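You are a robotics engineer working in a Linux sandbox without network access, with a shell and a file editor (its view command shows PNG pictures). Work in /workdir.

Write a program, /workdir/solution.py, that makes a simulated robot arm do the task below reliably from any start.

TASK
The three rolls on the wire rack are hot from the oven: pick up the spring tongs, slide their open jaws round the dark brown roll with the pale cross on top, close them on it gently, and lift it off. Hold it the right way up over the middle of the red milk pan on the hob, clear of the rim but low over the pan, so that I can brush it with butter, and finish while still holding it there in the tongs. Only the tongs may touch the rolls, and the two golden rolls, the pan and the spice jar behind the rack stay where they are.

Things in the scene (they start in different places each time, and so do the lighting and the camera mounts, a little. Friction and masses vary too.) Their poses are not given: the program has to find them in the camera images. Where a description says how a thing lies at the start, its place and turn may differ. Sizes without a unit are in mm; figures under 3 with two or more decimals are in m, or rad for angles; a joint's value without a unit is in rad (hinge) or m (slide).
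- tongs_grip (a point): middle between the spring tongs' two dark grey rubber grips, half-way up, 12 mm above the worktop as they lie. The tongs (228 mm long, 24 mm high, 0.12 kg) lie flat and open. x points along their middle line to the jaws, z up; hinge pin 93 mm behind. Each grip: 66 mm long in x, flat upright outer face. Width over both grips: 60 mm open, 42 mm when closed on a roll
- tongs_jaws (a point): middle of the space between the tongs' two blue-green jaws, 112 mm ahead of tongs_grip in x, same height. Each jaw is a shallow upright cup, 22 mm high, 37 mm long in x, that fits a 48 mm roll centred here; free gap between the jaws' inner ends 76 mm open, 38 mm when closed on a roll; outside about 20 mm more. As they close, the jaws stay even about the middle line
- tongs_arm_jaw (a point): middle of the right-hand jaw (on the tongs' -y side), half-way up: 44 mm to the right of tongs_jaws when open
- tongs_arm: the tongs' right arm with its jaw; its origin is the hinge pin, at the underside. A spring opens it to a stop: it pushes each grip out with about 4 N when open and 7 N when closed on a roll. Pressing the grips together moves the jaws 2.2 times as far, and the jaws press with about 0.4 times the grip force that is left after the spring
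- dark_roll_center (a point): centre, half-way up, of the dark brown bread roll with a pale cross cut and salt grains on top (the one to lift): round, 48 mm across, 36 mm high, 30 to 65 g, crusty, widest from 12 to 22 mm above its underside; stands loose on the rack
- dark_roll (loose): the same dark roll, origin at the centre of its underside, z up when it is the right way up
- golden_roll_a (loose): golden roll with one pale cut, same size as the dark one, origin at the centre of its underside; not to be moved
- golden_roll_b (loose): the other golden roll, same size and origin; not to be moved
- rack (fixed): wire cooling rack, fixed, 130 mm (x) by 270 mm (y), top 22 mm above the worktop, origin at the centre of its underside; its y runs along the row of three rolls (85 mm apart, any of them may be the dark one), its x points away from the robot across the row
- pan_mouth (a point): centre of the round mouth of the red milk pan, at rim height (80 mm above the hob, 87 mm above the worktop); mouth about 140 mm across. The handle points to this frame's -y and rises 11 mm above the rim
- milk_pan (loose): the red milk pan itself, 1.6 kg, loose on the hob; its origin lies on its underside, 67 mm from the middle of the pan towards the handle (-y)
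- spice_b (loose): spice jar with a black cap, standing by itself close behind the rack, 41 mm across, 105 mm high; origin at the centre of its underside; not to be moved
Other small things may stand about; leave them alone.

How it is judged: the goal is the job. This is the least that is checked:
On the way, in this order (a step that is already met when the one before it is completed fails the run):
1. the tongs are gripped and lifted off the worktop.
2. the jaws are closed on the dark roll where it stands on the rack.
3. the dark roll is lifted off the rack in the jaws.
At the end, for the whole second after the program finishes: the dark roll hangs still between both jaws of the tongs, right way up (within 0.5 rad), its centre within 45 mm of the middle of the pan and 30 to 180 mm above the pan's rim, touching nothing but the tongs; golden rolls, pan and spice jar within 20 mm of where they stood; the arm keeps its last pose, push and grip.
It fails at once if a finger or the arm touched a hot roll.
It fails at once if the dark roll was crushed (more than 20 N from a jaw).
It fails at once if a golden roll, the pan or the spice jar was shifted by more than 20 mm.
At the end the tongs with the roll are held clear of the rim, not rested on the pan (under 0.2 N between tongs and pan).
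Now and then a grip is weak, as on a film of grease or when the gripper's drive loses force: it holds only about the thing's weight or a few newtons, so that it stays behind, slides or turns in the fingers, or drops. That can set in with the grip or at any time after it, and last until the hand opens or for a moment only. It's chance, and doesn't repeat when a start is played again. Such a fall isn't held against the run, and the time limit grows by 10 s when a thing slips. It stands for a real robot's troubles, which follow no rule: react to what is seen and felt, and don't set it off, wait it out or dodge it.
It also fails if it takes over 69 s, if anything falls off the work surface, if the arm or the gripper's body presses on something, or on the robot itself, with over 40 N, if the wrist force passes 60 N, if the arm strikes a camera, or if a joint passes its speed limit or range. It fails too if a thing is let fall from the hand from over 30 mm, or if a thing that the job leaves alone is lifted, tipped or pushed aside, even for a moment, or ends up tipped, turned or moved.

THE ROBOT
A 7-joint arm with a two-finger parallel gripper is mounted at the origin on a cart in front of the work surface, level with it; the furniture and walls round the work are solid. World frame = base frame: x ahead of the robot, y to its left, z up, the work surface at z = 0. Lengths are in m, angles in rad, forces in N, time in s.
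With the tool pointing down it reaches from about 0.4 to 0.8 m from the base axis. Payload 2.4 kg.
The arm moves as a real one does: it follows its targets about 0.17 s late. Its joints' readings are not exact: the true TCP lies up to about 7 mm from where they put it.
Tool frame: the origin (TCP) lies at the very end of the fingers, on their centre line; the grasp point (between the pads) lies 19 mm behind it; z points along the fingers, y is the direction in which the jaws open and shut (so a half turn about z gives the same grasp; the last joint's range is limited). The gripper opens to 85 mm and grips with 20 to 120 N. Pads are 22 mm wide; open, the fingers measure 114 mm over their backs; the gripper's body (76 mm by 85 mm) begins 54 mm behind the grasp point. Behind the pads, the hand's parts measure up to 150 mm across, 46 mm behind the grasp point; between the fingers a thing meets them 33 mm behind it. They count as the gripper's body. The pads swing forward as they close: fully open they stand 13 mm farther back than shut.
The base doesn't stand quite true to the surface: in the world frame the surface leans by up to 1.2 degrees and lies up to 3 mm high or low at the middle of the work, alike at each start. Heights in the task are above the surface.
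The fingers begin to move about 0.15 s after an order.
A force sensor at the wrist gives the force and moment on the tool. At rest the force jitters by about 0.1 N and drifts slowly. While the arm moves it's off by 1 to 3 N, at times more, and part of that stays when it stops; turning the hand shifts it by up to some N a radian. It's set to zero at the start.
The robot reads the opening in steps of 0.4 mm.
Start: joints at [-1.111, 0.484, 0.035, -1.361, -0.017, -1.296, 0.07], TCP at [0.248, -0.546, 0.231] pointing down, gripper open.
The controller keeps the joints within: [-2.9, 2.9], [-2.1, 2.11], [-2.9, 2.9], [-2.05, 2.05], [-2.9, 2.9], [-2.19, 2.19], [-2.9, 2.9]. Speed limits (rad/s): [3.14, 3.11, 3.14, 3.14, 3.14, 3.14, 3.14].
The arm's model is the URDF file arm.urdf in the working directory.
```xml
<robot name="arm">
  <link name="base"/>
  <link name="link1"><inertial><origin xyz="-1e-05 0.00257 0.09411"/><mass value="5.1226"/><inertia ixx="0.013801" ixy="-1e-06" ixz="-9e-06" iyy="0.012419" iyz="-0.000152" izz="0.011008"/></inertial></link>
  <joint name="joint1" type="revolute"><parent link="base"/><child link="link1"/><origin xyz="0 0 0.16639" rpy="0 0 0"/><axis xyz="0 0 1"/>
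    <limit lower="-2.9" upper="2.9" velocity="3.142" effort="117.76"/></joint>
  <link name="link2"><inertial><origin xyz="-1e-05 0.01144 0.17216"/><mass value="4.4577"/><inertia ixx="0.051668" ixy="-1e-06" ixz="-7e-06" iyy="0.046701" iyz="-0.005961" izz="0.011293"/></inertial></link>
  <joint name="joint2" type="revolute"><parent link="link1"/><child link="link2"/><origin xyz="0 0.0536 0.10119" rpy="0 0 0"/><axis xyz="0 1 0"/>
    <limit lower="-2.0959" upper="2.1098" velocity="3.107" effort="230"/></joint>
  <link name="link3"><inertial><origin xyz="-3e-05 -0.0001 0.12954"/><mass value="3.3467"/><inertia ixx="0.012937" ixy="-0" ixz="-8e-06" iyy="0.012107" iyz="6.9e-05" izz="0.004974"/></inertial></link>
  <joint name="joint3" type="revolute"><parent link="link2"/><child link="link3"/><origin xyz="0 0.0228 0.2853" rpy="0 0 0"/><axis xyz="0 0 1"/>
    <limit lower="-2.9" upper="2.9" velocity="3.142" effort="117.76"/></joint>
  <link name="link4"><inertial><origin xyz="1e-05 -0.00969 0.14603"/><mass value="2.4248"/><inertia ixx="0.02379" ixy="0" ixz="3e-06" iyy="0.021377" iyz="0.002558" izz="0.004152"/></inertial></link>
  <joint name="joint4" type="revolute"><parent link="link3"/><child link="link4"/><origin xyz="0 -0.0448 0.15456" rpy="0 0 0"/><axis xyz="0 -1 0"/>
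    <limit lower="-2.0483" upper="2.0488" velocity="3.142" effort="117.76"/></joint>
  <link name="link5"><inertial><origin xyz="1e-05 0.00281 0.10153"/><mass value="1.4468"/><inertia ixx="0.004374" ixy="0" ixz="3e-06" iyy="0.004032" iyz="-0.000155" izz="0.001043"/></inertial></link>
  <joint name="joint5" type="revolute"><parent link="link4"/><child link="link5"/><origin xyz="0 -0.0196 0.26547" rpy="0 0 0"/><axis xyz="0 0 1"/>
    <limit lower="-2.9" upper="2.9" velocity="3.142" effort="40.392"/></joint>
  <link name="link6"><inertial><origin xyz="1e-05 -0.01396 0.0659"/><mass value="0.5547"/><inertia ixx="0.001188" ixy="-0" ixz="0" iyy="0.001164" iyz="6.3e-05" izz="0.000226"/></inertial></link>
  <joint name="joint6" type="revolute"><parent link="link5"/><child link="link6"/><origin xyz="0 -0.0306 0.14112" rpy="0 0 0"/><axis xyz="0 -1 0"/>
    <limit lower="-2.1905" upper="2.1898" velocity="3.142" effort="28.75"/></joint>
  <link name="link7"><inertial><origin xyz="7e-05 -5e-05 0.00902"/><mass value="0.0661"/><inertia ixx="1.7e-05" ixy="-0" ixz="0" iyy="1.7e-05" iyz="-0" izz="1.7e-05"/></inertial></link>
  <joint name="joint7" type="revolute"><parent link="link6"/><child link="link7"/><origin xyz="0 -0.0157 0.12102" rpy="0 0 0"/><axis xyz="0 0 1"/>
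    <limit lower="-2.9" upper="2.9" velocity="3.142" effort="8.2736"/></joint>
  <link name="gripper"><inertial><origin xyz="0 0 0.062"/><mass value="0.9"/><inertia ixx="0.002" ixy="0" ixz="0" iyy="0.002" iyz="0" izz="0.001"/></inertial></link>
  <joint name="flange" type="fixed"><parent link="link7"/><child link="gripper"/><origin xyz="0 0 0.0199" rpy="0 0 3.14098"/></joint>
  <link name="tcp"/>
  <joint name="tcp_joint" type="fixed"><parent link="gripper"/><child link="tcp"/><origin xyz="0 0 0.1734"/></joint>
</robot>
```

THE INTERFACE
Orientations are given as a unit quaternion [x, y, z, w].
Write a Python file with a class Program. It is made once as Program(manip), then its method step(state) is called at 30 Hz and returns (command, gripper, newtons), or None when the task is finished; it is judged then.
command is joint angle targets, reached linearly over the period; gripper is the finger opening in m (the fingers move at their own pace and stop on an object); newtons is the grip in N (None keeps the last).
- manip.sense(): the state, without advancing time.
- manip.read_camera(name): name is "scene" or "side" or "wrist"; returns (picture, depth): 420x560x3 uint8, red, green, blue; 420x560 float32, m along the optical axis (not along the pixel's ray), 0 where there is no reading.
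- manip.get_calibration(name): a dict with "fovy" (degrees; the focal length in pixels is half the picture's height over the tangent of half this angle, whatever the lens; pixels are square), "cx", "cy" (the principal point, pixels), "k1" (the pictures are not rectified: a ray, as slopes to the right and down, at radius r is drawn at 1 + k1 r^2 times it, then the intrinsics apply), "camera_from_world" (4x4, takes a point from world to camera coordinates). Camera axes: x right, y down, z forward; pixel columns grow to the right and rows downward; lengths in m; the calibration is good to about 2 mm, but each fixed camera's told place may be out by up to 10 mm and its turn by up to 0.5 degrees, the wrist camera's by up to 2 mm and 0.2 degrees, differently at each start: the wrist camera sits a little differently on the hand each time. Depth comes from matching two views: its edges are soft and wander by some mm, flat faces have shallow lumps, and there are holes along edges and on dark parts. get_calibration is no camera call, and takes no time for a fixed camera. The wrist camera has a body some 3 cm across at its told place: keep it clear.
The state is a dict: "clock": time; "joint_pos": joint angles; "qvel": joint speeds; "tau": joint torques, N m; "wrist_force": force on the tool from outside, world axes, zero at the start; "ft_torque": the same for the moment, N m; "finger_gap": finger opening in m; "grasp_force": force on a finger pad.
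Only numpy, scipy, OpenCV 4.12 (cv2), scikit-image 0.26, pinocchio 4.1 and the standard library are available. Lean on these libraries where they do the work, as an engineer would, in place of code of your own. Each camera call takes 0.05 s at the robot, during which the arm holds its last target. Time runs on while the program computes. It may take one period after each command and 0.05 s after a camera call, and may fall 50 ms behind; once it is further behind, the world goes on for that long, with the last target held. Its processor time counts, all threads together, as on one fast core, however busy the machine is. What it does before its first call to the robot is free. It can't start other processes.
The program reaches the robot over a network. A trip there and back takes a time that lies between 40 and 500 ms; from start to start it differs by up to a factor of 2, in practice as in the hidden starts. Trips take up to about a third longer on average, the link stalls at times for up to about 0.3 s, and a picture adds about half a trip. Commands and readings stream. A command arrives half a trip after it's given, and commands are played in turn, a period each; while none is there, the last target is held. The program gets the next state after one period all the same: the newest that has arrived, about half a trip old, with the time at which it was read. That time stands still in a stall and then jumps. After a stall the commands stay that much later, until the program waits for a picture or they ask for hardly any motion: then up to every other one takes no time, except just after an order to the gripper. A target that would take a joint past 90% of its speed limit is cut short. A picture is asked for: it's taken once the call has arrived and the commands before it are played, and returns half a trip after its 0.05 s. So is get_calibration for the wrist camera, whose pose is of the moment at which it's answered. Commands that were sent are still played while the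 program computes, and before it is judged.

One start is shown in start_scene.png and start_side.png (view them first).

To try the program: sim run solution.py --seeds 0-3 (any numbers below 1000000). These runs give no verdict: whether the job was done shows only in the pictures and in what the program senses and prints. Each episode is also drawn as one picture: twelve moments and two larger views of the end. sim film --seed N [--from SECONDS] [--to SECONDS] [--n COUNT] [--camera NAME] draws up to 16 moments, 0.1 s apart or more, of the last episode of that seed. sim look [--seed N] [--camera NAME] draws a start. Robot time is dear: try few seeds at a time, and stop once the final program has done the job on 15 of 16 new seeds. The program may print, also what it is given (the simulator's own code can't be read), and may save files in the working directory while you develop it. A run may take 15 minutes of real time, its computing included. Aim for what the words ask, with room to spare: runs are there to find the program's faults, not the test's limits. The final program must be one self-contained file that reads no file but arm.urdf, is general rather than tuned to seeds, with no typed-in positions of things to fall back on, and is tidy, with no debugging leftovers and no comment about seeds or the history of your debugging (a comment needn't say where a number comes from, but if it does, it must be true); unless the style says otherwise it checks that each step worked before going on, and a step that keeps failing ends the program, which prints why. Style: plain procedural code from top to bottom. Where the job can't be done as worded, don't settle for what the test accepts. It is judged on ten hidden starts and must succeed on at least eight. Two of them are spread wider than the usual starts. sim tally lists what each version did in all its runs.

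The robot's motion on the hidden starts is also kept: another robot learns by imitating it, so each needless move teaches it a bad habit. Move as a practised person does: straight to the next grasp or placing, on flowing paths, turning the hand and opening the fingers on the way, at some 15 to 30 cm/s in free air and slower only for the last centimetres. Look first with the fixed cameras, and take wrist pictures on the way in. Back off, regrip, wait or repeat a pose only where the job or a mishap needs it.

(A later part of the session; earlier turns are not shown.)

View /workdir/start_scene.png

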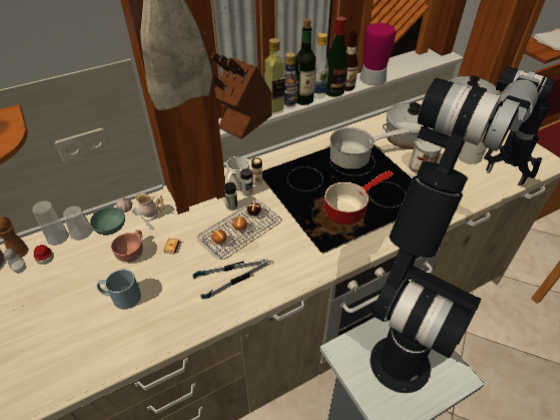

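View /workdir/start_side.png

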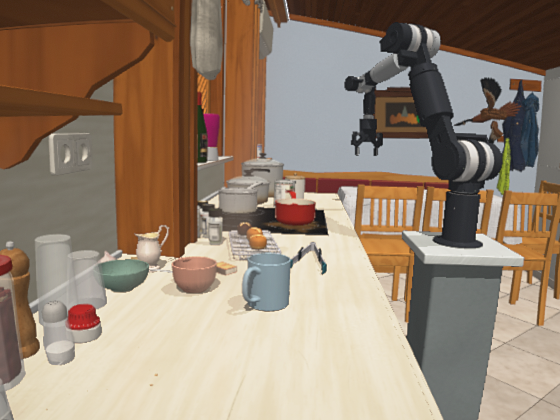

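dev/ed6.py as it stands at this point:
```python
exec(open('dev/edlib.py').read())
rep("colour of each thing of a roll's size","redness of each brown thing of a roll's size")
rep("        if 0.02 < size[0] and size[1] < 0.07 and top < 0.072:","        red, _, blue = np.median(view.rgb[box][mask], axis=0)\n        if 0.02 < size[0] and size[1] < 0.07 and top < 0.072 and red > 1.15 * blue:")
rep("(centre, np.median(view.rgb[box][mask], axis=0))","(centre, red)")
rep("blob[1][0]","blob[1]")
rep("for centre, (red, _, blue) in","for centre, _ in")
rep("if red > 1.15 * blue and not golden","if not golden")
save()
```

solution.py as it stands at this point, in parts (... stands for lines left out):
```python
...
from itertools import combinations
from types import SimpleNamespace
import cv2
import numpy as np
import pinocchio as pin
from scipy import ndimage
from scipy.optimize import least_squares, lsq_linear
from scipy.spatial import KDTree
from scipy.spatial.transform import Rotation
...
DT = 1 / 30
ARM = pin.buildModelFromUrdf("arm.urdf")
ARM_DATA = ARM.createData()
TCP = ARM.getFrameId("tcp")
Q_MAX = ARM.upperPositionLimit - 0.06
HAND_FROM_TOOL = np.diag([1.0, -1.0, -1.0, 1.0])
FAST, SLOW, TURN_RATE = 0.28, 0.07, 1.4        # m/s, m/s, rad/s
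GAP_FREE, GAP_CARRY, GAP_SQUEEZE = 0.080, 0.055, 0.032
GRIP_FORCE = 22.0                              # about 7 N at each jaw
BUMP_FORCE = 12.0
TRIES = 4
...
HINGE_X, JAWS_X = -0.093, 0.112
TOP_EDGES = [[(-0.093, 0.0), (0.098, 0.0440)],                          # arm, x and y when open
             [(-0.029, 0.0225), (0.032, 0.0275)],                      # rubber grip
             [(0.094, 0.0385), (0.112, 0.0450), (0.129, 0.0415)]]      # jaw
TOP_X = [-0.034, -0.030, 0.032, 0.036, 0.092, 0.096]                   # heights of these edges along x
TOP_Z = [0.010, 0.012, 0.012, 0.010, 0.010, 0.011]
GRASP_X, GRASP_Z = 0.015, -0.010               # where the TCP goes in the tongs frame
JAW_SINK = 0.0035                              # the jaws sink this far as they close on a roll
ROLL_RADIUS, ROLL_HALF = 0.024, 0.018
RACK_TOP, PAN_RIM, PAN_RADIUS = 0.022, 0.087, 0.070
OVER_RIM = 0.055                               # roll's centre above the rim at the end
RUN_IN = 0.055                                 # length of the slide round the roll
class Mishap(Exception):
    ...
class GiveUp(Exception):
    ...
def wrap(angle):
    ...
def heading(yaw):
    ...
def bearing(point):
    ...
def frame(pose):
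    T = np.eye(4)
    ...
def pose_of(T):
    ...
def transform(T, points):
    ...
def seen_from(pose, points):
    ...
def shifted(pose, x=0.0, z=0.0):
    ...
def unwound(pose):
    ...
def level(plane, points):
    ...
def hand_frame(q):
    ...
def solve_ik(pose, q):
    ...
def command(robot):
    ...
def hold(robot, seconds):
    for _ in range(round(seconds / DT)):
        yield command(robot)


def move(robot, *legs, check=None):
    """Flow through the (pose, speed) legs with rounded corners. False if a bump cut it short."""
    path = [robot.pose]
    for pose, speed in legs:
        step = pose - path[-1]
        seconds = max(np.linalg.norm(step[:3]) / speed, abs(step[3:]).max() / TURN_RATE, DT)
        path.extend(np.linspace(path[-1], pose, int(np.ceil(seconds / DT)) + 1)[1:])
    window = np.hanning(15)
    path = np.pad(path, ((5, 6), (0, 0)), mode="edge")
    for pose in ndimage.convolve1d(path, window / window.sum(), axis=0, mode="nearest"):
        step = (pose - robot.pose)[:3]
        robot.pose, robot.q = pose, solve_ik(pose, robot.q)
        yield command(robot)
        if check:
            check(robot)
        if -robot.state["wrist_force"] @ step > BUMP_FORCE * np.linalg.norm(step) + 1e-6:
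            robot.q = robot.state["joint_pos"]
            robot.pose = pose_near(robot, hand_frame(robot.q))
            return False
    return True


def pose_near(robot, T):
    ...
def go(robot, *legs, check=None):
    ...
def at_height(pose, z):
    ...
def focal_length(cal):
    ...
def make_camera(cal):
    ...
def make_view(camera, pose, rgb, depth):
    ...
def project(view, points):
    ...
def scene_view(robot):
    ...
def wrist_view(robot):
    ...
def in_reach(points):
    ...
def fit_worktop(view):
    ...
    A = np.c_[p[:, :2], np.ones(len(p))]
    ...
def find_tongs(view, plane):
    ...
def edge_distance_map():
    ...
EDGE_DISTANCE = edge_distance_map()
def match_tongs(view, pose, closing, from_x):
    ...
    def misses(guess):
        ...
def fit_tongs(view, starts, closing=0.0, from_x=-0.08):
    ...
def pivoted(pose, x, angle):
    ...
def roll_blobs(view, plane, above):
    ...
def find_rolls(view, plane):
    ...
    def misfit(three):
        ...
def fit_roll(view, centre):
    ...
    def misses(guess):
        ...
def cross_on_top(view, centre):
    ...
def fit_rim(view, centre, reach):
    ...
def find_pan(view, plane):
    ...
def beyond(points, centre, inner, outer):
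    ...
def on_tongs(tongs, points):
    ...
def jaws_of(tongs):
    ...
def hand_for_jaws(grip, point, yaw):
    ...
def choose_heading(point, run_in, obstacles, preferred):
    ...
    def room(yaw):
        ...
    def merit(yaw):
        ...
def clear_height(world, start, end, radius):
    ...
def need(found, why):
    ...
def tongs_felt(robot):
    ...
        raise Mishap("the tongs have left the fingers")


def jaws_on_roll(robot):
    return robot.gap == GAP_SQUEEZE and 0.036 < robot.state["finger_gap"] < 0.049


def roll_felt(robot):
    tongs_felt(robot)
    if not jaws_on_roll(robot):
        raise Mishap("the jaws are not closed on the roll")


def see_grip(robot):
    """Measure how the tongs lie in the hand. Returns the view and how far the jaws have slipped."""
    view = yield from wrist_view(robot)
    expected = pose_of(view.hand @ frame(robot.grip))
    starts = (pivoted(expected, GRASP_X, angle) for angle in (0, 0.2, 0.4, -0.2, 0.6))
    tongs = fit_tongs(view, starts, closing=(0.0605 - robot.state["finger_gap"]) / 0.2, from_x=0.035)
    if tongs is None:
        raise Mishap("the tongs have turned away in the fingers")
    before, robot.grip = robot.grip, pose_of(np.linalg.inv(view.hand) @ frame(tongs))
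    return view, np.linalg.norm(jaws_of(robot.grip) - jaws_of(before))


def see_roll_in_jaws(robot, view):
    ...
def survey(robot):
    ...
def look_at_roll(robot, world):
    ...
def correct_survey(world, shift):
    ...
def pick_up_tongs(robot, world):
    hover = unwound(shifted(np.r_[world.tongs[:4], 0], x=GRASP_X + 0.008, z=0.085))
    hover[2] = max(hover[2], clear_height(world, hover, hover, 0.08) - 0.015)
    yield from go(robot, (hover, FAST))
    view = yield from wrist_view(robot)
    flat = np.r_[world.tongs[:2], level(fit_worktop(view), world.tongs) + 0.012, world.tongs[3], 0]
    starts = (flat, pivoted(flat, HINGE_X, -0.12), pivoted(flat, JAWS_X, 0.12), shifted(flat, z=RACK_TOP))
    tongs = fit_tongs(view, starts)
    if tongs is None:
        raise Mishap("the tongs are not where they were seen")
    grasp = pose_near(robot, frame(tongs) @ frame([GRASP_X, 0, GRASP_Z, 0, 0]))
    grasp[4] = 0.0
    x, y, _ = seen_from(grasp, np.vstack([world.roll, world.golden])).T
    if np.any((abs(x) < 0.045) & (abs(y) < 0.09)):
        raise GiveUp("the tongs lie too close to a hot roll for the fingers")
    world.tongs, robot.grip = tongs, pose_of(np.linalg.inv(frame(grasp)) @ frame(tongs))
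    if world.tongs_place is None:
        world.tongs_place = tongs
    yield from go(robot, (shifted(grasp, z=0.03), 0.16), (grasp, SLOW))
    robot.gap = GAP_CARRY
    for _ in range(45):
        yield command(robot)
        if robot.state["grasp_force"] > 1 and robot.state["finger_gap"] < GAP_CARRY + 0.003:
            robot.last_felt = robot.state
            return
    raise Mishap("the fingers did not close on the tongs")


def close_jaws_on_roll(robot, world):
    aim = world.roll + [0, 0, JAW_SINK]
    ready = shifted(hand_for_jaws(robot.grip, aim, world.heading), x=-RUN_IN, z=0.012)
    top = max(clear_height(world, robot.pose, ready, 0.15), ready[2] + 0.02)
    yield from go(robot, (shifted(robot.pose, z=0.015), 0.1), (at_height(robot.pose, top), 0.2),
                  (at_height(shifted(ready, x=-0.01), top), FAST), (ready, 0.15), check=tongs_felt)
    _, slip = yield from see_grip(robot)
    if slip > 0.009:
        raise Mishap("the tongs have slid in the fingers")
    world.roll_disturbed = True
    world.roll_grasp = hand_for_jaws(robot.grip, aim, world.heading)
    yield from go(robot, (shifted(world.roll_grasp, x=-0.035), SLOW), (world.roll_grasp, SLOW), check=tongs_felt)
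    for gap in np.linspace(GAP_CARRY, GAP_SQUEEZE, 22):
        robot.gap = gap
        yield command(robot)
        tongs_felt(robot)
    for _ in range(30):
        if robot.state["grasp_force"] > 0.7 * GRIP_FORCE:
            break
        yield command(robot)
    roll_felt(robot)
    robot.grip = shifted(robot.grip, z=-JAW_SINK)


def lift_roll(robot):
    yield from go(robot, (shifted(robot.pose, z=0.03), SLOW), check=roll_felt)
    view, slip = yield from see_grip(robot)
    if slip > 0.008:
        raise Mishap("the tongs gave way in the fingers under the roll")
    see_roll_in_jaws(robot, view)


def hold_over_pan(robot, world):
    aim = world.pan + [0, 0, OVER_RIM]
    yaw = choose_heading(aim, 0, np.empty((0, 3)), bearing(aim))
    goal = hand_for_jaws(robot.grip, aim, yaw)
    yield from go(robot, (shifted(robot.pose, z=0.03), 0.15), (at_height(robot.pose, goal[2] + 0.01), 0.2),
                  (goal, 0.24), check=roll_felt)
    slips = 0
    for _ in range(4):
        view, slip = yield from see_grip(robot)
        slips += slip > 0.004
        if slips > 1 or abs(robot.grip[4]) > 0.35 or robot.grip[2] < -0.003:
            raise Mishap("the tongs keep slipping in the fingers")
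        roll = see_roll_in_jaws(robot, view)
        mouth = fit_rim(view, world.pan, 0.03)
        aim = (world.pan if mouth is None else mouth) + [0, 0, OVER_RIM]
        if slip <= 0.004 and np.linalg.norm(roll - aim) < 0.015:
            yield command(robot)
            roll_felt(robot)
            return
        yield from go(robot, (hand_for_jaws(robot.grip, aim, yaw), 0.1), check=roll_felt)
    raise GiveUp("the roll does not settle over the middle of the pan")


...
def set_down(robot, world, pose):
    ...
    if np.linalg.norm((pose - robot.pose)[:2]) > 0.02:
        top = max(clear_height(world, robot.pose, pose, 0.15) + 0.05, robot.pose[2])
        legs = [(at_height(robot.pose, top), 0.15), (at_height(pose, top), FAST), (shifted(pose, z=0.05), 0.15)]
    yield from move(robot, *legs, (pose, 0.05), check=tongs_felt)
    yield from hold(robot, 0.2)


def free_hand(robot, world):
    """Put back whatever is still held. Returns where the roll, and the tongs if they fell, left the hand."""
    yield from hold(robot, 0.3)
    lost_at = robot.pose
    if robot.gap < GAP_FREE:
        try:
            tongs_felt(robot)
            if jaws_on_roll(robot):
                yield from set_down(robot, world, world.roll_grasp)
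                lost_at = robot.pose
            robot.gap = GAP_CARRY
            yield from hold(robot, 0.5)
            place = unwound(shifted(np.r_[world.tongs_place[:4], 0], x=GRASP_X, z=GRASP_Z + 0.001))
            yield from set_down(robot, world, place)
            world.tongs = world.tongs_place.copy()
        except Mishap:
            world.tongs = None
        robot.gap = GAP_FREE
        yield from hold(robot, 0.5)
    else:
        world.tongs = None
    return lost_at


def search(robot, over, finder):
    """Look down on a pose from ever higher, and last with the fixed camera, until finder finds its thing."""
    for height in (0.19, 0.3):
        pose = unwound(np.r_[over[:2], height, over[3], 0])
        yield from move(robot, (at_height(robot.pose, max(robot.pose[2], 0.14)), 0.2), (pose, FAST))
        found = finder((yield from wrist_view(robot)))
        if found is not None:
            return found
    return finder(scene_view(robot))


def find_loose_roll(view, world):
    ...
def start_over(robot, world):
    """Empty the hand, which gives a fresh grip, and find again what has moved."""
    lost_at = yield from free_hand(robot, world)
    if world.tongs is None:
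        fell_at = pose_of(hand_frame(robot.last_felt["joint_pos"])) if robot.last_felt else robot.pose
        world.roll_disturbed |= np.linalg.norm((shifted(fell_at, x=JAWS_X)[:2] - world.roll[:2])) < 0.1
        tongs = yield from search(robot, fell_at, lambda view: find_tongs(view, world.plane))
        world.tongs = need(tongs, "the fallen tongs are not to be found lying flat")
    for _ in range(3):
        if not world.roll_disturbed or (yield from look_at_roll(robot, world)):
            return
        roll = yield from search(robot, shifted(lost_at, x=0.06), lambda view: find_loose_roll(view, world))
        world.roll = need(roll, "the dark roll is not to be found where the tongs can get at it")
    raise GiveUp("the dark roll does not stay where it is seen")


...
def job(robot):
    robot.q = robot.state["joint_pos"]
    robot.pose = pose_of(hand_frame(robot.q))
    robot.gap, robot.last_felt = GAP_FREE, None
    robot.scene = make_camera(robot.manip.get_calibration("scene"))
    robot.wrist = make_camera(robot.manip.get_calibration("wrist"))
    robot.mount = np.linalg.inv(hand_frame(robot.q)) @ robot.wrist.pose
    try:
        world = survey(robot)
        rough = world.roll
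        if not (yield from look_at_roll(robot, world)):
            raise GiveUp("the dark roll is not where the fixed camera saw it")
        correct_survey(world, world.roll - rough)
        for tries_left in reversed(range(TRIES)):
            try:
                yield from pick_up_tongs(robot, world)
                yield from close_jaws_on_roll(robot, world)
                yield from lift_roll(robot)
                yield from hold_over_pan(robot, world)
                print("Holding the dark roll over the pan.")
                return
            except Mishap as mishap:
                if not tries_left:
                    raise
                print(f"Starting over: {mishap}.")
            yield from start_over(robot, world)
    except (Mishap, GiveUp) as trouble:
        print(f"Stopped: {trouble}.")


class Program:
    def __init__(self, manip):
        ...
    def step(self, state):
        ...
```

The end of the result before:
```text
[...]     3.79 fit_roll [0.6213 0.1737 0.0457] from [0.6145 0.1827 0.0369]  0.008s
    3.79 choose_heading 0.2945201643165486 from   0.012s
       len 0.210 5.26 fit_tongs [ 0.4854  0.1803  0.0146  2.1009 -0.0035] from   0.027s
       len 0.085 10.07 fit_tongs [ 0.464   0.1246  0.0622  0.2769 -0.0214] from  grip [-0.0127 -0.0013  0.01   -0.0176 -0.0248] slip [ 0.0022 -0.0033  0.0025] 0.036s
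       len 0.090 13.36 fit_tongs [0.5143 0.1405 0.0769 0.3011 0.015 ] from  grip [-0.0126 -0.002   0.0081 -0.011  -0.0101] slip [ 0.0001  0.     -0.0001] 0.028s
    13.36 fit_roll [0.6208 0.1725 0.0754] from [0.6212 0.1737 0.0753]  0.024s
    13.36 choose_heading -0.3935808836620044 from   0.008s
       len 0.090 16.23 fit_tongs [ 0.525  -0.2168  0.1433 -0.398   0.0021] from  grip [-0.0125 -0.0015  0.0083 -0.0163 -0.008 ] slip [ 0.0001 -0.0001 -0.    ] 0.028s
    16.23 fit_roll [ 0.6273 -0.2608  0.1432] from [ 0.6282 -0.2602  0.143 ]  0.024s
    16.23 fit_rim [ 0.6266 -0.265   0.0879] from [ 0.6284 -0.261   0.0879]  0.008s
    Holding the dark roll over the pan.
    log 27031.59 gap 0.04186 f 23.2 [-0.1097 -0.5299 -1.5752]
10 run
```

View /workdir/pics/film_34_14.png

```bash
cd /workdir; cat > dev/ed7.py <<'E'
exec(open('dev/edlib.py').read())
rep('''    robot.gap = GAP_CARRY
    for _ in range(45):''','''    robot.gap, robot.last_felt = GAP_CARRY, robot.state
    for _ in range(45):''')
rep('''            break
        yield command(robot)
    roll_felt(robot)
''','''            break
        yield command(robot)
    else:
        raise Mishap("the jaws do not press on the roll")
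    roll_felt(robot)
''')
rep("the tongs have turned away in the fingers","the tongs are no longer to be seen in the fingers")
rep('''    yield from go(robot, (shifted(robot.pose, z=0.03), 0.15), (at_height(robot.pose, goal[2] + 0.01), 0.2),
                  (goal, 0.24), check=roll_felt)
''','''    crest = at_height(robot.pose, goal[2] + 0.02)
    yield from go(robot, (shifted(robot.pose, z=0.03), 0.15), (crest, 0.2),
                  (at_height(0.12 * crest + 0.88 * goal, crest[2]), 0.25), (goal, 0.15), check=roll_felt)
''')
rep('''            roll_felt(robot)
            return
''','''            roll_felt(robot)
            return roll - aim + [0, 0, OVER_RIM]
''')
rep('''def hold_over_pan(robot, world):
''','''def hold_over_pan(robot, world):
    """Returns where the roll is seen to hang, from the middle of the pan's mouth."""
''')
rep('''                yield from hold_over_pan(robot, world)
                print("Holding the dark roll over the pan.")
''','''                x, y, z = 1000 * (yield from hold_over_pan(robot, world))
                print(f"Holding the dark roll {np.hypot(x, y):.0f} mm from the middle of the pan, "
                      f"{z:.0f} mm above its rim.")
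''')
between("def free_hand","def search",'''def put_back(robot, world):
    """Return the roll to where it was taken, if it is still held, and the tongs to where they lay."""
    tongs_felt(robot)
    if jaws_on_roll(robot):
        yield from set_down(robot, world, world.roll_grasp)
    robot.gap = GAP_CARRY
    yield from hold(robot, 0.5)
    world.tongs = world.tongs_place
    yield from set_down(robot, world, unwound(shifted(np.r_[world.tongs[:4], 0], x=GRASP_X, z=GRASP_Z + 0.001)))


''')
between("    lost_at = yield from free_hand","        world.tongs = need(tongs",'''    yield from hold(robot, 0.3)
    lost_at, tongs_known = robot.pose, False
    if robot.gap < GAP_FREE:
        try:
            yield from put_back(robot, world)
            tongs_known = True
        except Mishap:
            world.tongs = shifted(pose_of(hand_frame(robot.last_felt["joint_pos"])), x=-GRASP_X)
        robot.gap = GAP_FREE
        yield from hold(robot, 0.5)
    if not tongs_known:
        world.roll_disturbed |= np.linalg.norm((jaws_of(world.tongs) - world.roll)[:2]) < 0.1
        tongs = yield from search(robot, shifted(world.tongs, x=0.03), lambda view: find_tongs(view, world.plane))
''')
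rep("robot.gap, robot.last_felt = GAP_FREE, None","robot.gap = GAP_FREE")
save()
E
python dev/ed7.py; cat solution.py
```

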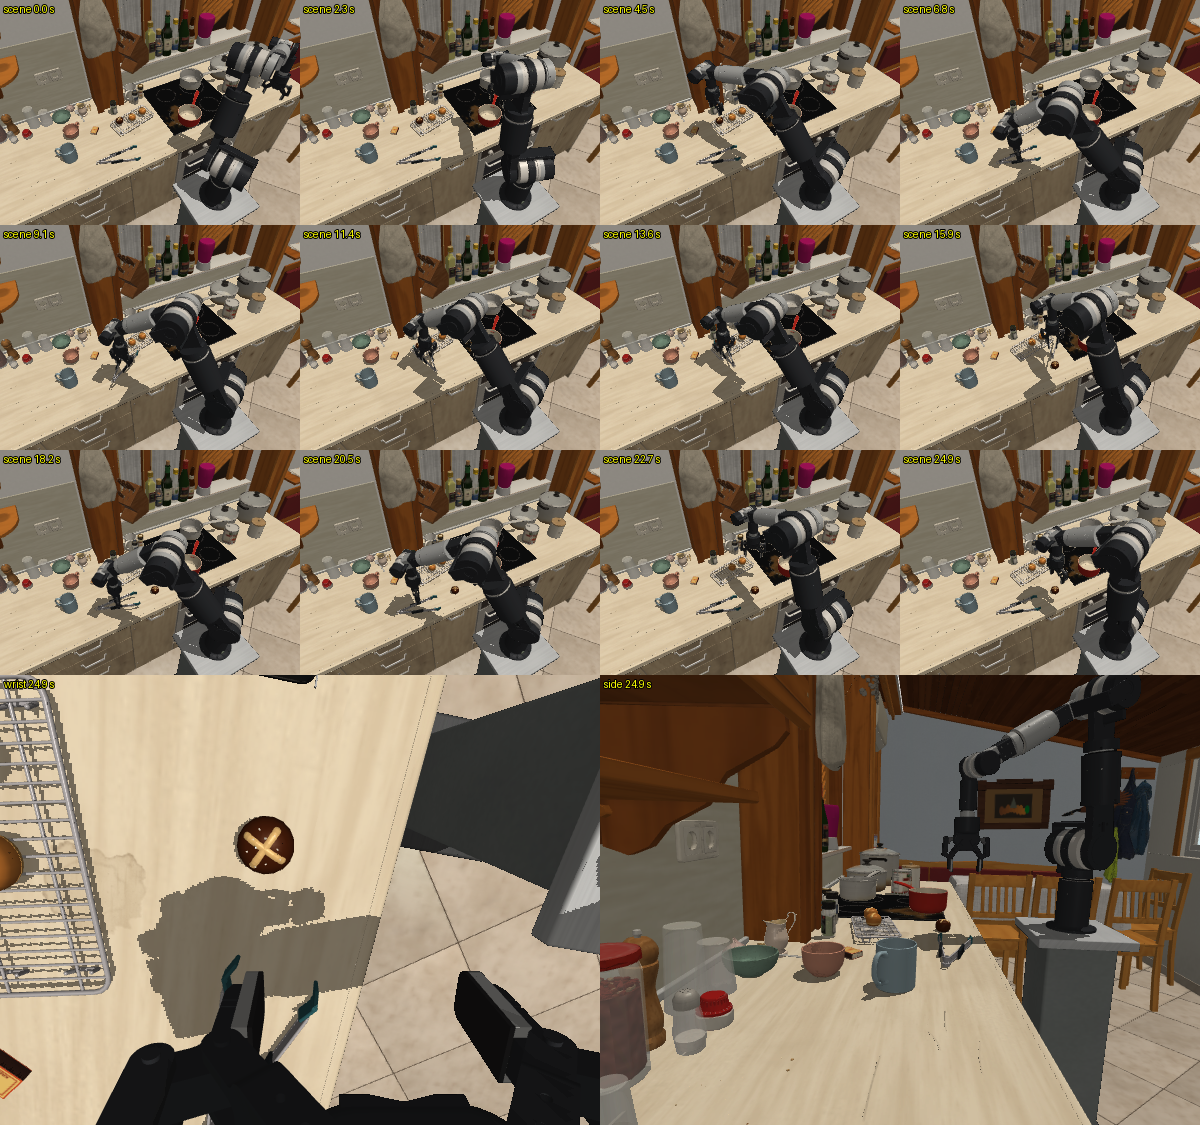

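```text
"""Lift the dark roll off the rack with the spring tongs and hold it over the milk pan.

A hand pose is [x, y, z, yaw, pitch]. The hand frame has its origin at the TCP, z up along the
fingers and x on the wrist camera's side, so that held tongs point along it with their jaws in view.
"""
from itertools import combinations
from types import SimpleNamespace

import cv2
import numpy as np
import pinocchio as pin
from scipy import ndimage
from scipy.optimize import least_squares, lsq_linear
from scipy.spatial import KDTree
from scipy.spatial.transform import Rotation

cv2.setNumThreads(1)

DT = 1 / 30
ARM = pin.buildModelFromUrdf("arm.urdf")
ARM_DATA = ARM.createData()
TCP = ARM.getFrameId("tcp")
Q_MAX = ARM.upperPositionLimit - 0.06
HAND_FROM_TOOL = np.diag([1.0, -1.0, -1.0, 1.0])

FAST, SLOW, TURN_RATE = 0.28, 0.07, 1.4        # m/s, m/s, rad/s
GAP_FREE, GAP_CARRY, GAP_SQUEEZE = 0.080, 0.055, 0.032
GRIP_FORCE = 22.0                              # about 7 N at each jaw
BUMP_FORCE = 12.0
TRIES = 4

# Tongs frame: origin at tongs_grip, x to the jaws, z up.
HINGE_X, JAWS_X = -0.093, 0.112
TOP_EDGES = [[(-0.093, 0.0), (0.098, 0.0440)],                          # arm, x and y when open
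             [(-0.029, 0.0225), (0.032, 0.0275)],                      # rubber grip
             [(0.094, 0.0385), (0.112, 0.0450), (0.129, 0.0415)]]      # jaw
TOP_X = [-0.034, -0.030, 0.032, 0.036, 0.092, 0.096]                   # heights of these edges along x
TOP_Z = [0.010, 0.012, 0.012, 0.010, 0.010, 0.011]
GRASP_X, GRASP_Z = 0.015, -0.010               # where the TCP goes in the tongs frame
JAW_SINK = 0.0035                              # the jaws sink this far as they close on a roll

ROLL_RADIUS, ROLL_HALF = 0.024, 0.018
RACK_TOP, PAN_RIM, PAN_RADIUS = 0.022, 0.087, 0.070
OVER_RIM = 0.055                               # roll's centre above the rim at the end
RUN_IN = 0.055                                 # length of the slide round the roll


class Mishap(Exception):
    """A step did not work; the job goes back and tries again."""


class GiveUp(Exception):
    """The job cannot go on."""


# ---------------------------------------------------------------- geometry

def wrap(angle):
    return (angle + np.pi) % (2 * np.pi) - np.pi


def heading(yaw):
    return np.array([np.cos(yaw), np.sin(yaw), 0.0])


def bearing(point):
    return np.arctan2(point[1], point[0])


def frame(pose):
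    T = np.eye(4)
    T[:3, :3] = Rotation.from_euler("ZY", pose[3:5]).as_matrix()
    T[:3, 3] = pose[:3]
    return T


def pose_of(T):
    return np.r_[T[:3, 3], bearing(T[:3, 0]), -np.arcsin(T[2, 0])]


def transform(T, points):
    return points @ T[:3, :3].T + T[:3, 3]


def seen_from(pose, points):
    return transform(np.linalg.inv(frame(pose)), points)


def shifted(pose, x=0.0, z=0.0):
    """The pose moved along its heading and upwards."""
    return pose + np.r_[x * heading(pose[3]) + [0, 0, z], 0, 0]


def unwound(pose):
    """The same pose, with the yaw that the last joint can reach."""
    radial = bearing(pose)
    return np.r_[pose[:3], radial + wrap(pose[3] - radial), pose[4]]


def level(plane, points):
    """Height of the worktop under the points."""
    return points[..., 0] * plane[0] + points[..., 1] * plane[1] + plane[2]


# ---------------------------------------------------------------- motion

def hand_frame(q):
    pin.framesForwardKinematics(ARM, ARM_DATA, q)
    return ARM_DATA.oMf[TCP].homogeneous @ HAND_FROM_TOOL


def solve_ik(pose, q):
    """Joint angles near q; the elbow stays up unless the last joint runs short of range."""
    goal = frame(pose)
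    weight = np.array([30.0, 30.0, 30.0, 1.0, 1.0, 1.0])
    eye = np.eye(7)
    for _ in range(2):
        now = hand_frame(q)
        J = pin.computeFrameJacobian(ARM, ARM_DATA, q, TCP, pin.LOCAL_WORLD_ALIGNED)
        error = np.r_[goal[:3, 3] - now[:3, 3], pin.log3(goal[:3, :3] @ now[:3, :3].T)]
        over = q[6] - np.clip(q[6], -2.4, 2.4)
        A = np.vstack([weight[:, None] * J, 0.03 * eye, 0.006 * eye[2], 0.03 * abs(over) * eye[6]])
        b = np.r_[weight * error, np.zeros(7), -0.006 * q[2], -0.03 * abs(over) * over]
        q = q + lsq_linear(A, b, (-Q_MAX - q, Q_MAX - q), method="bvls").x
    return q


def command(robot):
    return robot.q, robot.gap, GRIP_FORCE


def hold(robot, seconds):
    for _ in range(round(seconds / DT)):
        yield command(robot)


def move(robot, *legs, check=None):
    """Flow through the (pose, speed) legs with rounded corners. False if a bump cut it short."""
    path = [robot.pose]
    for pose, speed in legs:
        step = pose - path[-1]
        seconds = max(np.linalg.norm(step[:3]) / speed, abs(step[3:]).max() / TURN_RATE, DT)
        path.extend(np.linspace(path[-1], pose, int(np.ceil(seconds / DT)) + 1)[1:])
    window = np.hanning(15)
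    path = np.pad(path, ((5, 6), (0, 0)), mode="edge")
    for pose in ndimage.convolve1d(path, window / window.sum(), axis=0, mode="nearest"):
        step = (pose - robot.pose)[:3]
        robot.pose, robot.q = pose, solve_ik(pose, robot.q)
        yield command(robot)
        if check:
            check(robot)
        if -robot.state["wrist_force"] @ step > BUMP_FORCE * np.linalg.norm(step) + 1e-6:
            robot.q = robot.state["joint_pos"]
            robot.pose = pose_near(robot, hand_frame(robot.q))
            return False
    return True


def pose_near(robot, T):
    """The pose of a frame, with the yaw that is nearest to the hand's."""
    pose = pose_of(T)
    pose[3] = robot.pose[3] + wrap(pose[3] - robot.pose[3])
    return pose


def go(robot, *legs, check=None):
    """A move that should meet nothing."""
    if not (yield from move(robot, *legs, check=check)):
        raise Mishap("the hand bumped into something")


def at_height(pose, z):
    return np.r_[pose[:2], z, pose[3:]]


# ---------------------------------------------------------------- cameras

def focal_length(cal):
    return 210 / np.tan(np.radians(cal["fovy"]) / 2)


def make_camera(cal):
    u, v = np.meshgrid(np.arange(560), np.arange(420))
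    drawn = np.dstack([u - cal["cx"], v - cal["cy"]]) / focal_length(cal)
    ray = drawn
    for _ in range(5):
        ray = drawn / (1 + cal["k1"] * (ray ** 2).sum(-1, keepdims=True))
    rays = np.dstack([ray, np.ones_like(u)]).astype(np.float32)
    return SimpleNamespace(cal=cal, rays=rays, pose=np.linalg.inv(cal["camera_from_world"]))


def make_view(camera, pose, rgb, depth):
    """A picture with a world point per pixel; `solid` leaves out the smear along depth edges."""
    depth = np.where(depth > 0, depth, np.nan).astype(np.float32)
    xyz = transform(pose.astype(np.float32), camera.rays * depth[..., None])
    slope = np.hypot(*np.gradient(depth)) * focal_length(camera.cal) / depth
    return SimpleNamespace(rgb=rgb.astype(np.float32), xyz=xyz, solid=slope < 3, cal=camera.cal, pose=pose)


def project(view, points):
    p = transform(np.linalg.inv(view.pose), points)
    ray = p[..., :2] / p[..., 2:]
    drawn = ray * (1 + view.cal["k1"] * (ray ** 2).sum(-1, keepdims=True))
    return focal_length(view.cal) * drawn + [view.cal["cx"], view.cal["cy"]]


def scene_view(robot):
    return make_view(robot.scene, robot.scene.pose, *robot.manip.read_camera("scene"))


def wrist_view(robot):
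    yield from hold(robot, 0.17)
    picture = robot.manip.read_camera("wrist")
    hand = hand_frame(robot.manip.sense()["joint_pos"])
    view = make_view(robot.wrist, hand @ robot.mount, *picture)
    view.hand = hand
    return view


# ---------------------------------------------------------------- perception

def in_reach(points):
    return (points[..., 0] > 0.25) & (np.hypot(points[..., 0], points[..., 1]) < 0.9)


def fit_worktop(view):
    """Plane z = a x + b y + c through the pale, low points (which leaves out the hob)."""
    p, grey = view.xyz[::3, ::3], view.rgb[::3, ::3].mean(-1)
    low = (abs(p[..., 2]) < 0.03) & in_reach(p)
    if low.sum() < 500:
        raise GiveUp("the worktop is not in view")
    p = p[low & (grey > 0.5 * np.percentile(grey[low], 90))]
    A = np.c_[p[:, :2], np.ones(len(p))]
    keep = np.ones(len(p), bool)
    for _ in range(6):
        plane = np.linalg.lstsq(A[keep], p[keep, 2], rcond=None)[0]
        miss = abs(A @ plane - p[:, 2])
        keep = miss < 3 * np.median(miss)
    return plane


def find_tongs(view, plane):
    """Rough pose of the lying tongs: the best match of their V to low, dark ridges in a top view."""
    cell, margin = 0.004, 36
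    x, y = np.meshgrid(np.arange(0.22, 0.88, cell), np.arange(-0.6, 0.8, cell), indexing="ij")
    grid = np.dstack([x, y, x])
    grid[..., 2] = level(plane, grid) + 0.012
    pixels = project(view, grid).astype(np.float32)
    height = np.nan_to_num(view.xyz[..., 2] - level(plane, view.xyz), nan=0.01).astype(np.float32)
    height = cv2.remap(height, pixels, None, cv2.INTER_NEAREST, borderValue=1.0)
    grey = cv2.remap(view.rgb.mean(-1), pixels, None, cv2.INTER_LINEAR)
    disc = cv2.getStructuringElement(cv2.MORPH_ELLIPSE, (9, 9))
    dark = 1 - grey / (cv2.morphologyEx(grey, cv2.MORPH_CLOSE, disc) + 1)
    low = (height > -0.015) & (height < 0.05)
    ridge = np.where(low, np.clip(height, -0.005, 0.025) / 0.02 + dark, 0).astype(np.float32)
    ridge = np.minimum(cv2.GaussianBlur(ridge, None, 0.8) - cv2.GaussianBlur(ridge, None, 3), 0.4)
    padded = np.pad(ridge * ndimage.binary_erosion(low, np.ones((5, 5))), margin)
    along = np.linspace(-0.085, 0.125, 22)
    shape = np.vstack([np.c_[along, side * 0.215 * (along - HINGE_X), 0 * along] for side in (1, -1)])
    best, pose = 0.2 * len(shape), None
    for yaw in np.linspace(-np.pi, np.pi, 90, endpoint=False):
        score = np.zeros_like(ridge)
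        for i, j, _ in np.rint(transform(frame([0, 0, 0, yaw, 0]), shape) / cell).astype(int) + margin:
            score += padded[i:i + score.shape[0], j:j + score.shape[1]]
        if score.max() > best:
            best, pose = score.max(), np.r_[grid.reshape(-1, 3)[score.argmax()], yaw, 0]
    return pose


def edge_distance_map():
    """Distance to the top edges of one arm of the open tongs, in 0.5 mm cells from (-0.15, -0.05)."""
    picture = np.ones((320, 700), np.uint8)
    lines = [np.rint((np.array(edge) + [0.15, 0.05]) * 2000).astype(np.int32) for edge in TOP_EDGES]
    return ndimage.distance_transform_edt(cv2.polylines(picture, lines, False, 0)) / 2000


EDGE_DISTANCE = edge_distance_map()


def match_tongs(view, pose, closing, from_x):
    """Fit the tongs' top edges from a rough pose. Returns the length of arm matched, and the pose."""
    x, y, z = np.moveaxis(seen_from(pose, view.xyz), -1, 0)
    near = (x > from_x) & (x < 0.15) & (abs(y) < 0.07) & (z > -0.004) & (z < 0.026)
    near &= np.hypot(x - JAWS_X, y) > ROLL_RADIUS
    z = np.clip(np.nan_to_num(z, nan=-0.015), -0.015, 0.03).astype(np.float32)
    thin = cv2.morphologyEx(z, cv2.MORPH_TOPHAT, np.ones((31, 31))) > 0.008
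    points = view.xyz[near & thin & view.solid & (z > cv2.dilate(z, np.ones((9, 9))) - 0.002)]
    if len(points) < 150:
        return 0.0, pose
    points = points[::len(points) // 700 + 1]

    def misses(guess):
        x, y, z = seen_from(guess, points).T
        y = abs(y) + guess[5] * (x - HINGE_X)
        aside = ndimage.map_coordinates(EDGE_DISTANCE, [(y + 0.05) * 2000, (x + 0.15) * 2000],
                                        order=1, mode="nearest")
        return np.r_[aside, z - np.interp(x, TOP_X, TOP_Z)]

    guess = np.r_[pose, closing]
    for scale in (0.005, 0.002):
        guess = least_squares(misses, guess, loss="cauchy", f_scale=scale, max_nfev=20, ftol=1e-4,
                              x_scale=[1, 1, 1, 10, 10, 10]).x
    x, y, _ = seen_from(guess, points).T
    good = np.linalg.norm(misses(guess).reshape(2, -1), axis=0) < 0.003
    length = min(0.005 * len(np.unique(np.rint(x[good & (side * y > 0)] / 0.005))) for side in (1, -1))
    return length if abs(guess[5] - closing) < 0.04 else 0.0, guess[:5]


def fit_tongs(view, starts, closing=0.0, from_x=-0.08):
    """Pose of the tongs in a wrist view, from the best of some rough poses. None if they are not there."""
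    in_view = 0.12 - from_x
    best, found = 0.55 * in_view, None
    for start in starts:
        length, pose = match_tongs(view, start, closing, from_x)
        if length > best:
            best, found = length, pose
        if best > 0.85 * in_view:
            break
    return found


def pivoted(pose, x, angle):
    """The pose pitched about the point x on its own x axis."""
    return pose_of(frame(pose) @ frame([x, 0, 0, 0, angle]) @ frame([-x, 0, 0, 0, 0]))


def roll_blobs(view, plane, above):
    """Rough centre and redness of each brown thing of a roll's size that stands higher than `above`."""
    height = view.xyz[..., 2] - level(plane, view.xyz)
    standing = (height > above) & (height < 0.08) & in_reach(view.xyz)
    tall = view.xyz[(height > 0.08) & (height < 0.13) & view.solid & in_reach(view.xyz)]
    standing[standing] = KDTree(tall[:, :2]).query(view.xyz[standing][:, :2], distance_upper_bound=0.02)[0] > 0.012
    labels, _ = ndimage.label(standing)
    blobs = []
    for label, box in enumerate(ndimage.find_objects(labels), 1):
        mask = labels[box] == label
        if mask.sum() < 30:
            continue
        p, top = view.xyz[box][mask], np.percentile(height[box][mask], 90)
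        size = 4 * np.sqrt(np.linalg.eigvalsh(np.cov(p[:, :2].T)))
        red, _, blue = np.median(view.rgb[box][mask], axis=0)
        if 0.02 < size[0] and size[1] < 0.07 and top < 0.072 and red > 1.15 * blue:
            centre = p.mean(0) + 0.008 * heading(bearing(p.mean(0) - view.pose[:3, 3]))
            centre[2] = level(plane, centre) + top - ROLL_HALF
            blobs.append((centre, red))
    return blobs


def find_rolls(view, plane):
    """Rough centres of the three rolls in their row on the rack, the dark one first."""
    def misfit(three):
        gaps = sorted(np.linalg.norm((a[0] - b[0])[:2]) for a, b in combinations(three, 2))
        return abs(np.array(gaps) - [0.088, 0.088, 0.172]).max()

    row = min(combinations(roll_blobs(view, plane, 0.036), 3), key=misfit, default=None)
    if row is None or misfit(row) > 0.035:
        return None
    centres = np.array([centre for centre, _ in sorted(row, key=lambda blob: blob[1])])
    centres[:, 2] = level(plane, centres) + RACK_TOP + ROLL_HALF
    return centres


def fit_roll(view, centre):
    """Fit the dark roll's dome to a wrist view, from a rough centre. None if it is not there."""
    offset = view.xyz - centre
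    near = view.solid & (np.hypot(offset[..., 0], offset[..., 1]) < 0.045) & (abs(offset[..., 2] - 0.017) < 0.019)
    points = view.xyz[near]
    if len(points) < 200:
        return None
    axes = np.array([ROLL_RADIUS, ROLL_RADIUS, ROLL_HALF])

    def misses(guess):
        return (np.linalg.norm((points - guess) / axes, axis=1) - 1) * ROLL_HALF

    start = np.r_[np.median(points[:, :2], axis=0), np.percentile(points[:, 2], 90) - ROLL_HALF]
< truncated lines 376-421 >
... - centre)[:, :2], axis=1)
    return points[(distance > inner) & (distance < outer)]


def on_tongs(tongs, points):
    x, y, z = seen_from(tongs, points).T
    return (x > -0.11) & (x < 0.17) & (abs(y) < 0.02 + 0.2 * (x - HINGE_X)) & (z < 0.05)


def jaws_of(tongs):
    return transform(frame(tongs), np.array([JAWS_X, 0, 0]))


def hand_for_jaws(grip, point, yaw):
    """Hand pose that holds the tongs level with their jaws at the point; grip: tongs in the hand."""
    tongs = shifted(np.r_[point, yaw, 0], x=-JAWS_X)
    return unwound(pose_of(frame(tongs) @ np.linalg.inv(frame(grip))))


def choose_heading(point, run_in, obstacles, preferred):
    """Heading for the tongs at a point: within the arm's reach, with room beside them and the hand."""
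    def room(yaw):
        x, y, z = seen_from([*point, yaw, 0], obstacles).T
        half_width = np.where(z > 0.035, 0.075, 0.043)
        return np.hypot(x - np.clip(x, -0.215 - run_in, 0.02), np.maximum(abs(y) - half_width, 0)).min(initial=1)

    def merit(yaw):
        radius = np.linalg.norm((point - (JAWS_X - GRASP_X + run_in) * heading(yaw))[:2])
        out_of_reach = max(0.445 - radius, radius - 0.78, 0)
        return min(room(yaw), 0.012) - 0.5 * out_of_reach - 0.009 * abs(yaw - preferred)

    headings = [yaw for yaw in preferred + np.linspace(-1.8, 1.8, 73) if room(yaw) > 0]
    return max(headings, key=merit, default=None)


def clear_height(world, start, end, radius):
    """Height at which what is carried passes over everything within the radius of the way."""
    way = (end - start)[:2]
    offset = world.clutter[:, :2] - start[:2]
    share = np.clip(offset @ way / (way @ way + 1e-9), 0, 1)
    tops = world.clutter[np.linalg.norm(offset - share[:, None] * way, axis=1) < radius, 2]
    return min(np.sort(np.r_[np.zeros(10), tops])[-10] + 0.03, 0.2)


# ---------------------------------------------------------------- checks

def need(found, why):
    if found is None:
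        raise GiveUp(why)
    return found


def tongs_felt(robot):
    if robot.state["grasp_force"] > 0.5:
        robot.last_felt = robot.state
    elif robot.state["clock"] - robot.last_felt["clock"] > 0.15:
        raise Mishap("the tongs have left the fingers")


def jaws_on_roll(robot):
    return robot.gap == GAP_SQUEEZE and 0.036 < robot.state["finger_gap"] < 0.049


def roll_felt(robot):
    tongs_felt(robot)
    if not jaws_on_roll(robot):
        raise Mishap("the jaws are not closed on the roll")


def see_grip(robot):
    """Measure how the tongs lie in the hand. Returns the view and how far the jaws have slipped."""
    view = yield from wrist_view(robot)
    expected = pose_of(view.hand @ frame(robot.grip))
    starts = (pivoted(expected, GRASP_X, angle) for angle in (0, 0.2, 0.4, -0.2, 0.6))
    tongs = fit_tongs(view, starts, closing=(0.0605 - robot.state["finger_gap"]) / 0.2, from_x=0.035)
    if tongs is None:
        raise Mishap("the tongs are no longer to be seen in the fingers")
    before, robot.grip = robot.grip, pose_of(np.linalg.inv(view.hand) @ frame(tongs))
    return view, np.linalg.norm(jaws_of(robot.grip) - jaws_of(before))


def see_roll_in_jaws(robot, view):
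    jaws = transform(view.hand, jaws_of(robot.grip))
    roll = fit_roll(view, jaws)
    if roll is None or np.linalg.norm(roll - jaws) > 0.012:
        raise Mishap("the roll is not seated in the jaws")
    return roll


# ---------------------------------------------------------------- the steps

def survey(robot):
    """Find everything with the fixed camera."""
    for _ in range(3):
        view = scene_view(robot)
        plane = fit_worktop(view)
        rolls, tongs, pan = find_rolls(view, plane), find_tongs(view, plane), find_pan(view, plane)
        if rolls is not None and tongs is not None and pan is not None:
            break
    need(rolls, "the three rolls are not to be seen")
    need(tongs, "the tongs are not to be seen")
    need(pan, "the red pan is not to be seen")
    height = view.xyz[..., 2] - level(plane, view.xyz)
    clutter = view.xyz[(height > 0.035) & (height < 0.17) & in_reach(view.xyz)]
    return SimpleNamespace(plane=plane, roll=rolls[0], golden=rolls[1:], tongs=tongs, pan=pan, clutter=clutter,
                           roll_disturbed=False, tongs_place=None)


def look_at_roll(robot, world):
    """Measure the roll from above on the way to the tongs, and choose the side to take it from.

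    False if it is not where it was thought to be.
    """
    radial = bearing(world.roll)
    yaw = np.clip(0.3 * robot.pose[3] + 0.7 * unwound(world.tongs)[3], radial - 1.7, radial + 1.7)
    spot = at_height(world.roll - 0.035 * heading(yaw) - 0.05 * heading(radial), 0.185)
    yield from go(robot, (at_height(robot.pose, max(robot.pose[2], 0.14)), 0.2), (np.r_[spot, yaw, 0], FAST))
    view = yield from wrist_view(robot)
    roll = fit_roll(view, world.roll)
    if roll is None:
        return False
    if world.roll_disturbed and not cross_on_top(view, roll):
        raise GiveUp("the dark roll no longer lies the right way up")
    close = view.xyz[::2, ::2][view.solid[::2, ::2]]
    close = beyond(close[(close[:, 2] > roll[2] - 0.010) & (close[:, 2] < 0.13)], roll, 0.035, 0.3)
    on_golden = np.linalg.norm((close[:, None] - world.golden)[..., :2], axis=-1).min(1) < 0.03
    obstacles = np.vstack([close[on_golden | ~on_tongs(world.tongs, close)], beyond(world.clutter, roll, 0.14, 0.35)])
    world.heading = need(choose_heading(roll, RUN_IN, obstacles, 0.5 * radial),
                         "there is no room to get the jaws round the dark roll")
    world.roll, world.roll_disturbed = roll, False
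    return True


def correct_survey(world, shift):
    """Take the fixed camera's error, as the wrist camera found it at the roll, out of all it saw."""
    world.golden, world.pan, world.clutter = world.golden + shift, world.pan + shift, world.clutter + shift
    world.tongs[:3] += shift
    world.plane[2] += shift[2]


def pick_up_tongs(robot, world):
    hover = unwound(shifted(np.r_[world.tongs[:4], 0], x=GRASP_X + 0.008, z=0.085))
    hover[2] = max(hover[2], clear_height(world, hover, hover, 0.08) - 0.015)
    yield from go(robot, (hover, FAST))
    view = yield from wrist_view(robot)
    flat = np.r_[world.tongs[:2], level(fit_worktop(view), world.tongs) + 0.012, world.tongs[3], 0]
    starts = (flat, pivoted(flat, HINGE_X, -0.12), pivoted(flat, JAWS_X, 0.12), shifted(flat, z=RACK_TOP))
    tongs = fit_tongs(view, starts)
    if tongs is None:
        raise Mishap("the tongs are not where they were seen")
    grasp = pose_near(robot, frame(tongs) @ frame([GRASP_X, 0, GRASP_Z, 0, 0]))
    grasp[4] = 0.0
    x, y, _ = seen_from(grasp, np.vstack([world.roll, world.golden])).T
    if np.any((abs(x) < 0.045) & (abs(y) < 0.09)):
        raise GiveUp("the tongs lie too close to a hot roll for the fingers")
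    world.tongs, robot.grip = tongs, pose_of(np.linalg.inv(frame(grasp)) @ frame(tongs))
    if world.tongs_place is None:
        world.tongs_place = tongs
    yield from go(robot, (shifted(grasp, z=0.03), 0.16), (grasp, SLOW))
    robot.gap, robot.last_felt = GAP_CARRY, robot.state
    for _ in range(45):
        yield command(robot)
        if robot.state["grasp_force"] > 1 and robot.state["finger_gap"] < GAP_CARRY + 0.003:
            robot.last_felt = robot.state
            return
    raise Mishap("the fingers did not close on the tongs")


def close_jaws_on_roll(robot, world):
    aim = world.roll + [0, 0, JAW_SINK]
    ready = shifted(hand_for_jaws(robot.grip, aim, world.heading), x=-RUN_IN, z=0.012)
    top = max(clear_height(world, robot.pose, ready, 0.15), ready[2] + 0.02)
    yield from go(robot, (shifted(robot.pose, z=0.015), 0.1), (at_height(robot.pose, top), 0.2),
                  (at_height(shifted(ready, x=-0.01), top), FAST), (ready, 0.15), check=tongs_felt)
    _, slip = yield from see_grip(robot)
    if slip > 0.009:
        raise Mishap("the tongs have slid in the fingers")
    world.roll_disturbed = True
    world.roll_grasp = hand_for_jaws(robot.grip, aim, world.heading)
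    yield from go(robot, (shifted(world.roll_grasp, x=-0.035), SLOW), (world.roll_grasp, SLOW), check=tongs_felt)
    for gap in np.linspace(GAP_CARRY, GAP_SQUEEZE, 22):
        robot.gap = gap
        yield command(robot)
        tongs_felt(robot)
    for _ in range(30):
        if robot.state["grasp_force"] > 0.7 * GRIP_FORCE:
            break
        yield command(robot)
    else:
        raise Mishap("the jaws do not press on the roll")
    roll_felt(robot)
    robot.grip = shifted(robot.grip, z=-JAW_SINK)


def lift_roll(robot):
    yield from go(robot, (shifted(robot.pose, z=0.03), SLOW), check=roll_felt)
    view, slip = yield from see_grip(robot)
    if slip > 0.008:
        raise Mishap("the tongs gave way in the fingers under the roll")
    see_roll_in_jaws(robot, view)


def hold_over_pan(robot, world):
    """Returns where the roll is seen to hang, from the middle of the pan's mouth."""
    aim = world.pan + [0, 0, OVER_RIM]
    yaw = choose_heading(aim, 0, np.empty((0, 3)), bearing(aim))
    goal = hand_for_jaws(robot.grip, aim, yaw)
    crest = at_height(robot.pose, goal[2] + 0.02)
    yield from go(robot, (shifted(robot.pose, z=0.03), 0.15), (crest, 0.2),
                  (at_height(0.12 * crest + 0.88 * goal, crest[2]), 0.25), (goal, 0.15), check=roll_felt)
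    slips = 0
    for _ in range(4):
        view, slip = yield from see_grip(robot)
        slips += slip > 0.004
        if slips > 1 or abs(robot.grip[4]) > 0.35 or robot.grip[2] < -0.003:
            raise Mishap("the tongs keep slipping in the fingers")
        roll = see_roll_in_jaws(robot, view)
        mouth = fit_rim(view, world.pan, 0.03)
        aim = (world.pan if mouth is None else mouth) + [0, 0, OVER_RIM]
        if slip <= 0.004 and np.linalg.norm(roll - aim) < 0.015:
            yield command(robot)
            roll_felt(robot)
            return roll - aim + [0, 0, OVER_RIM]
        yield from go(robot, (hand_for_jaws(robot.grip, aim, yaw), 0.1), check=roll_felt)
    raise GiveUp("the roll does not settle over the middle of the pan")


# ---------------------------------------------------------------- after a mishap

def set_down(robot, world, pose):
    """Carry what is in the hand, high enough for drooping tongs, and lower it until it stands."""
    legs = []
    if np.linalg.norm((pose - robot.pose)[:2]) > 0.02:
        top = max(clear_height(world, robot.pose, pose, 0.15) + 0.05, robot.pose[2])
        legs = [(at_height(robot.pose, top), 0.15), (at_height(pose, top), FAST), (shifted(pose, z=0.05), 0.15)]
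    yield from move(robot, *legs, (pose, 0.05), check=tongs_felt)
    yield from hold(robot, 0.2)


def put_back(robot, world):
    """Return the roll to where it was taken, if it is still held, and the tongs to where they lay."""
    tongs_felt(robot)
    if jaws_on_roll(robot):
        yield from set_down(robot, world, world.roll_grasp)
    robot.gap = GAP_CARRY
    yield from hold(robot, 0.5)
    world.tongs = world.tongs_place
    yield from set_down(robot, world, unwound(shifted(np.r_[world.tongs[:4], 0], x=GRASP_X, z=GRASP_Z + 0.001)))


def search(robot, over, finder):
    """Look down on a pose from ever higher, and last with the fixed camera, until finder finds its thing."""
    for height in (0.19, 0.3):
        pose = unwound(np.r_[over[:2], height, over[3], 0])
        yield from move(robot, (at_height(robot.pose, max(robot.pose[2], 0.14)), 0.2), (pose, FAST))
        found = finder((yield from wrist_view(robot)))
        if found is not None:
            return found
    return finder(scene_view(robot))


def find_loose_roll(view, world):
    for centre, _ in roll_blobs(view, world.plane, 0.028):
        golden = np.linalg.norm((world.golden - centre)[:, :2], axis=1).min() < 0.03
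        in_pan = np.linalg.norm((world.pan - centre)[:2]) < PAN_RADIUS
        if not golden and not in_pan and centre[0] < world.golden[:, 0].max() + 0.12:
            roll = fit_roll(view, centre)
            if roll is not None:
                return roll
    return None


def start_over(robot, world):
    """Empty the hand, which gives a fresh grip, and find again what has moved."""
    yield from hold(robot, 0.3)
    lost_at, tongs_known = robot.pose, False
    if robot.gap < GAP_FREE:
        try:
            yield from put_back(robot, world)
            tongs_known = True
        except Mishap:
            world.tongs = shifted(pose_of(hand_frame(robot.last_felt["joint_pos"])), x=-GRASP_X)
        robot.gap = GAP_FREE
        yield from hold(robot, 0.5)
    if not tongs_known:
        world.roll_disturbed |= np.linalg.norm((jaws_of(world.tongs) - world.roll)[:2]) < 0.1
        tongs = yield from search(robot, shifted(world.tongs, x=0.03), lambda view: find_tongs(view, world.plane))
        world.tongs = need(tongs, "the fallen tongs are not to be found lying flat")
    for _ in range(3):
        if not world.roll_disturbed or (yield from look_at_roll(robot, world)):
            return
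        roll = yield from search(robot, shifted(lost_at, x=0.06), lambda view: find_loose_roll(view, world))
        world.roll = need(roll, "the dark roll is not to be found where the tongs can get at it")
    raise GiveUp("the dark roll does not stay where it is seen")


# ---------------------------------------------------------------- the job

def job(robot):
    robot.q = robot.state["joint_pos"]
    robot.pose = pose_of(hand_frame(robot.q))
    robot.gap = GAP_FREE
    robot.scene = make_camera(robot.manip.get_calibration("scene"))
    robot.wrist = make_camera(robot.manip.get_calibration("wrist"))
    robot.mount = np.linalg.inv(hand_frame(robot.q)) @ robot.wrist.pose
    try:
        world = survey(robot)
        rough = world.roll
        if not (yield from look_at_roll(robot, world)):
            raise GiveUp("the dark roll is not where the fixed camera saw it")
        correct_survey(world, world.roll - rough)
        for tries_left in reversed(range(TRIES)):
            try:
                yield from pick_up_tongs(robot, world)
                yield from close_jaws_on_roll(robot, world)
                yield from lift_roll(robot)
                x, y, z = 1000 * (yield from hold_over_pan(robot, world))
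                print(f"Holding the dark roll {np.hypot(x, y):.0f} mm from the middle of the pan, "
                      f"{z:.0f} mm above its rim.")
                return
            except Mishap as mishap:
                if not tries_left:
                    raise
                print(f"Starting over: {mishap}.")
            yield from start_over(robot, world)
    except (Mishap, GiveUp) as trouble:
        print(f"Stopped: {trouble}.")


class Program:
    def __init__(self, manip):
        self.robot = SimpleNamespace(manip=manip)
        self.job = job(self.robot)

    def step(self, state):
        self.robot.state = state
        return next(self.job, None)
```

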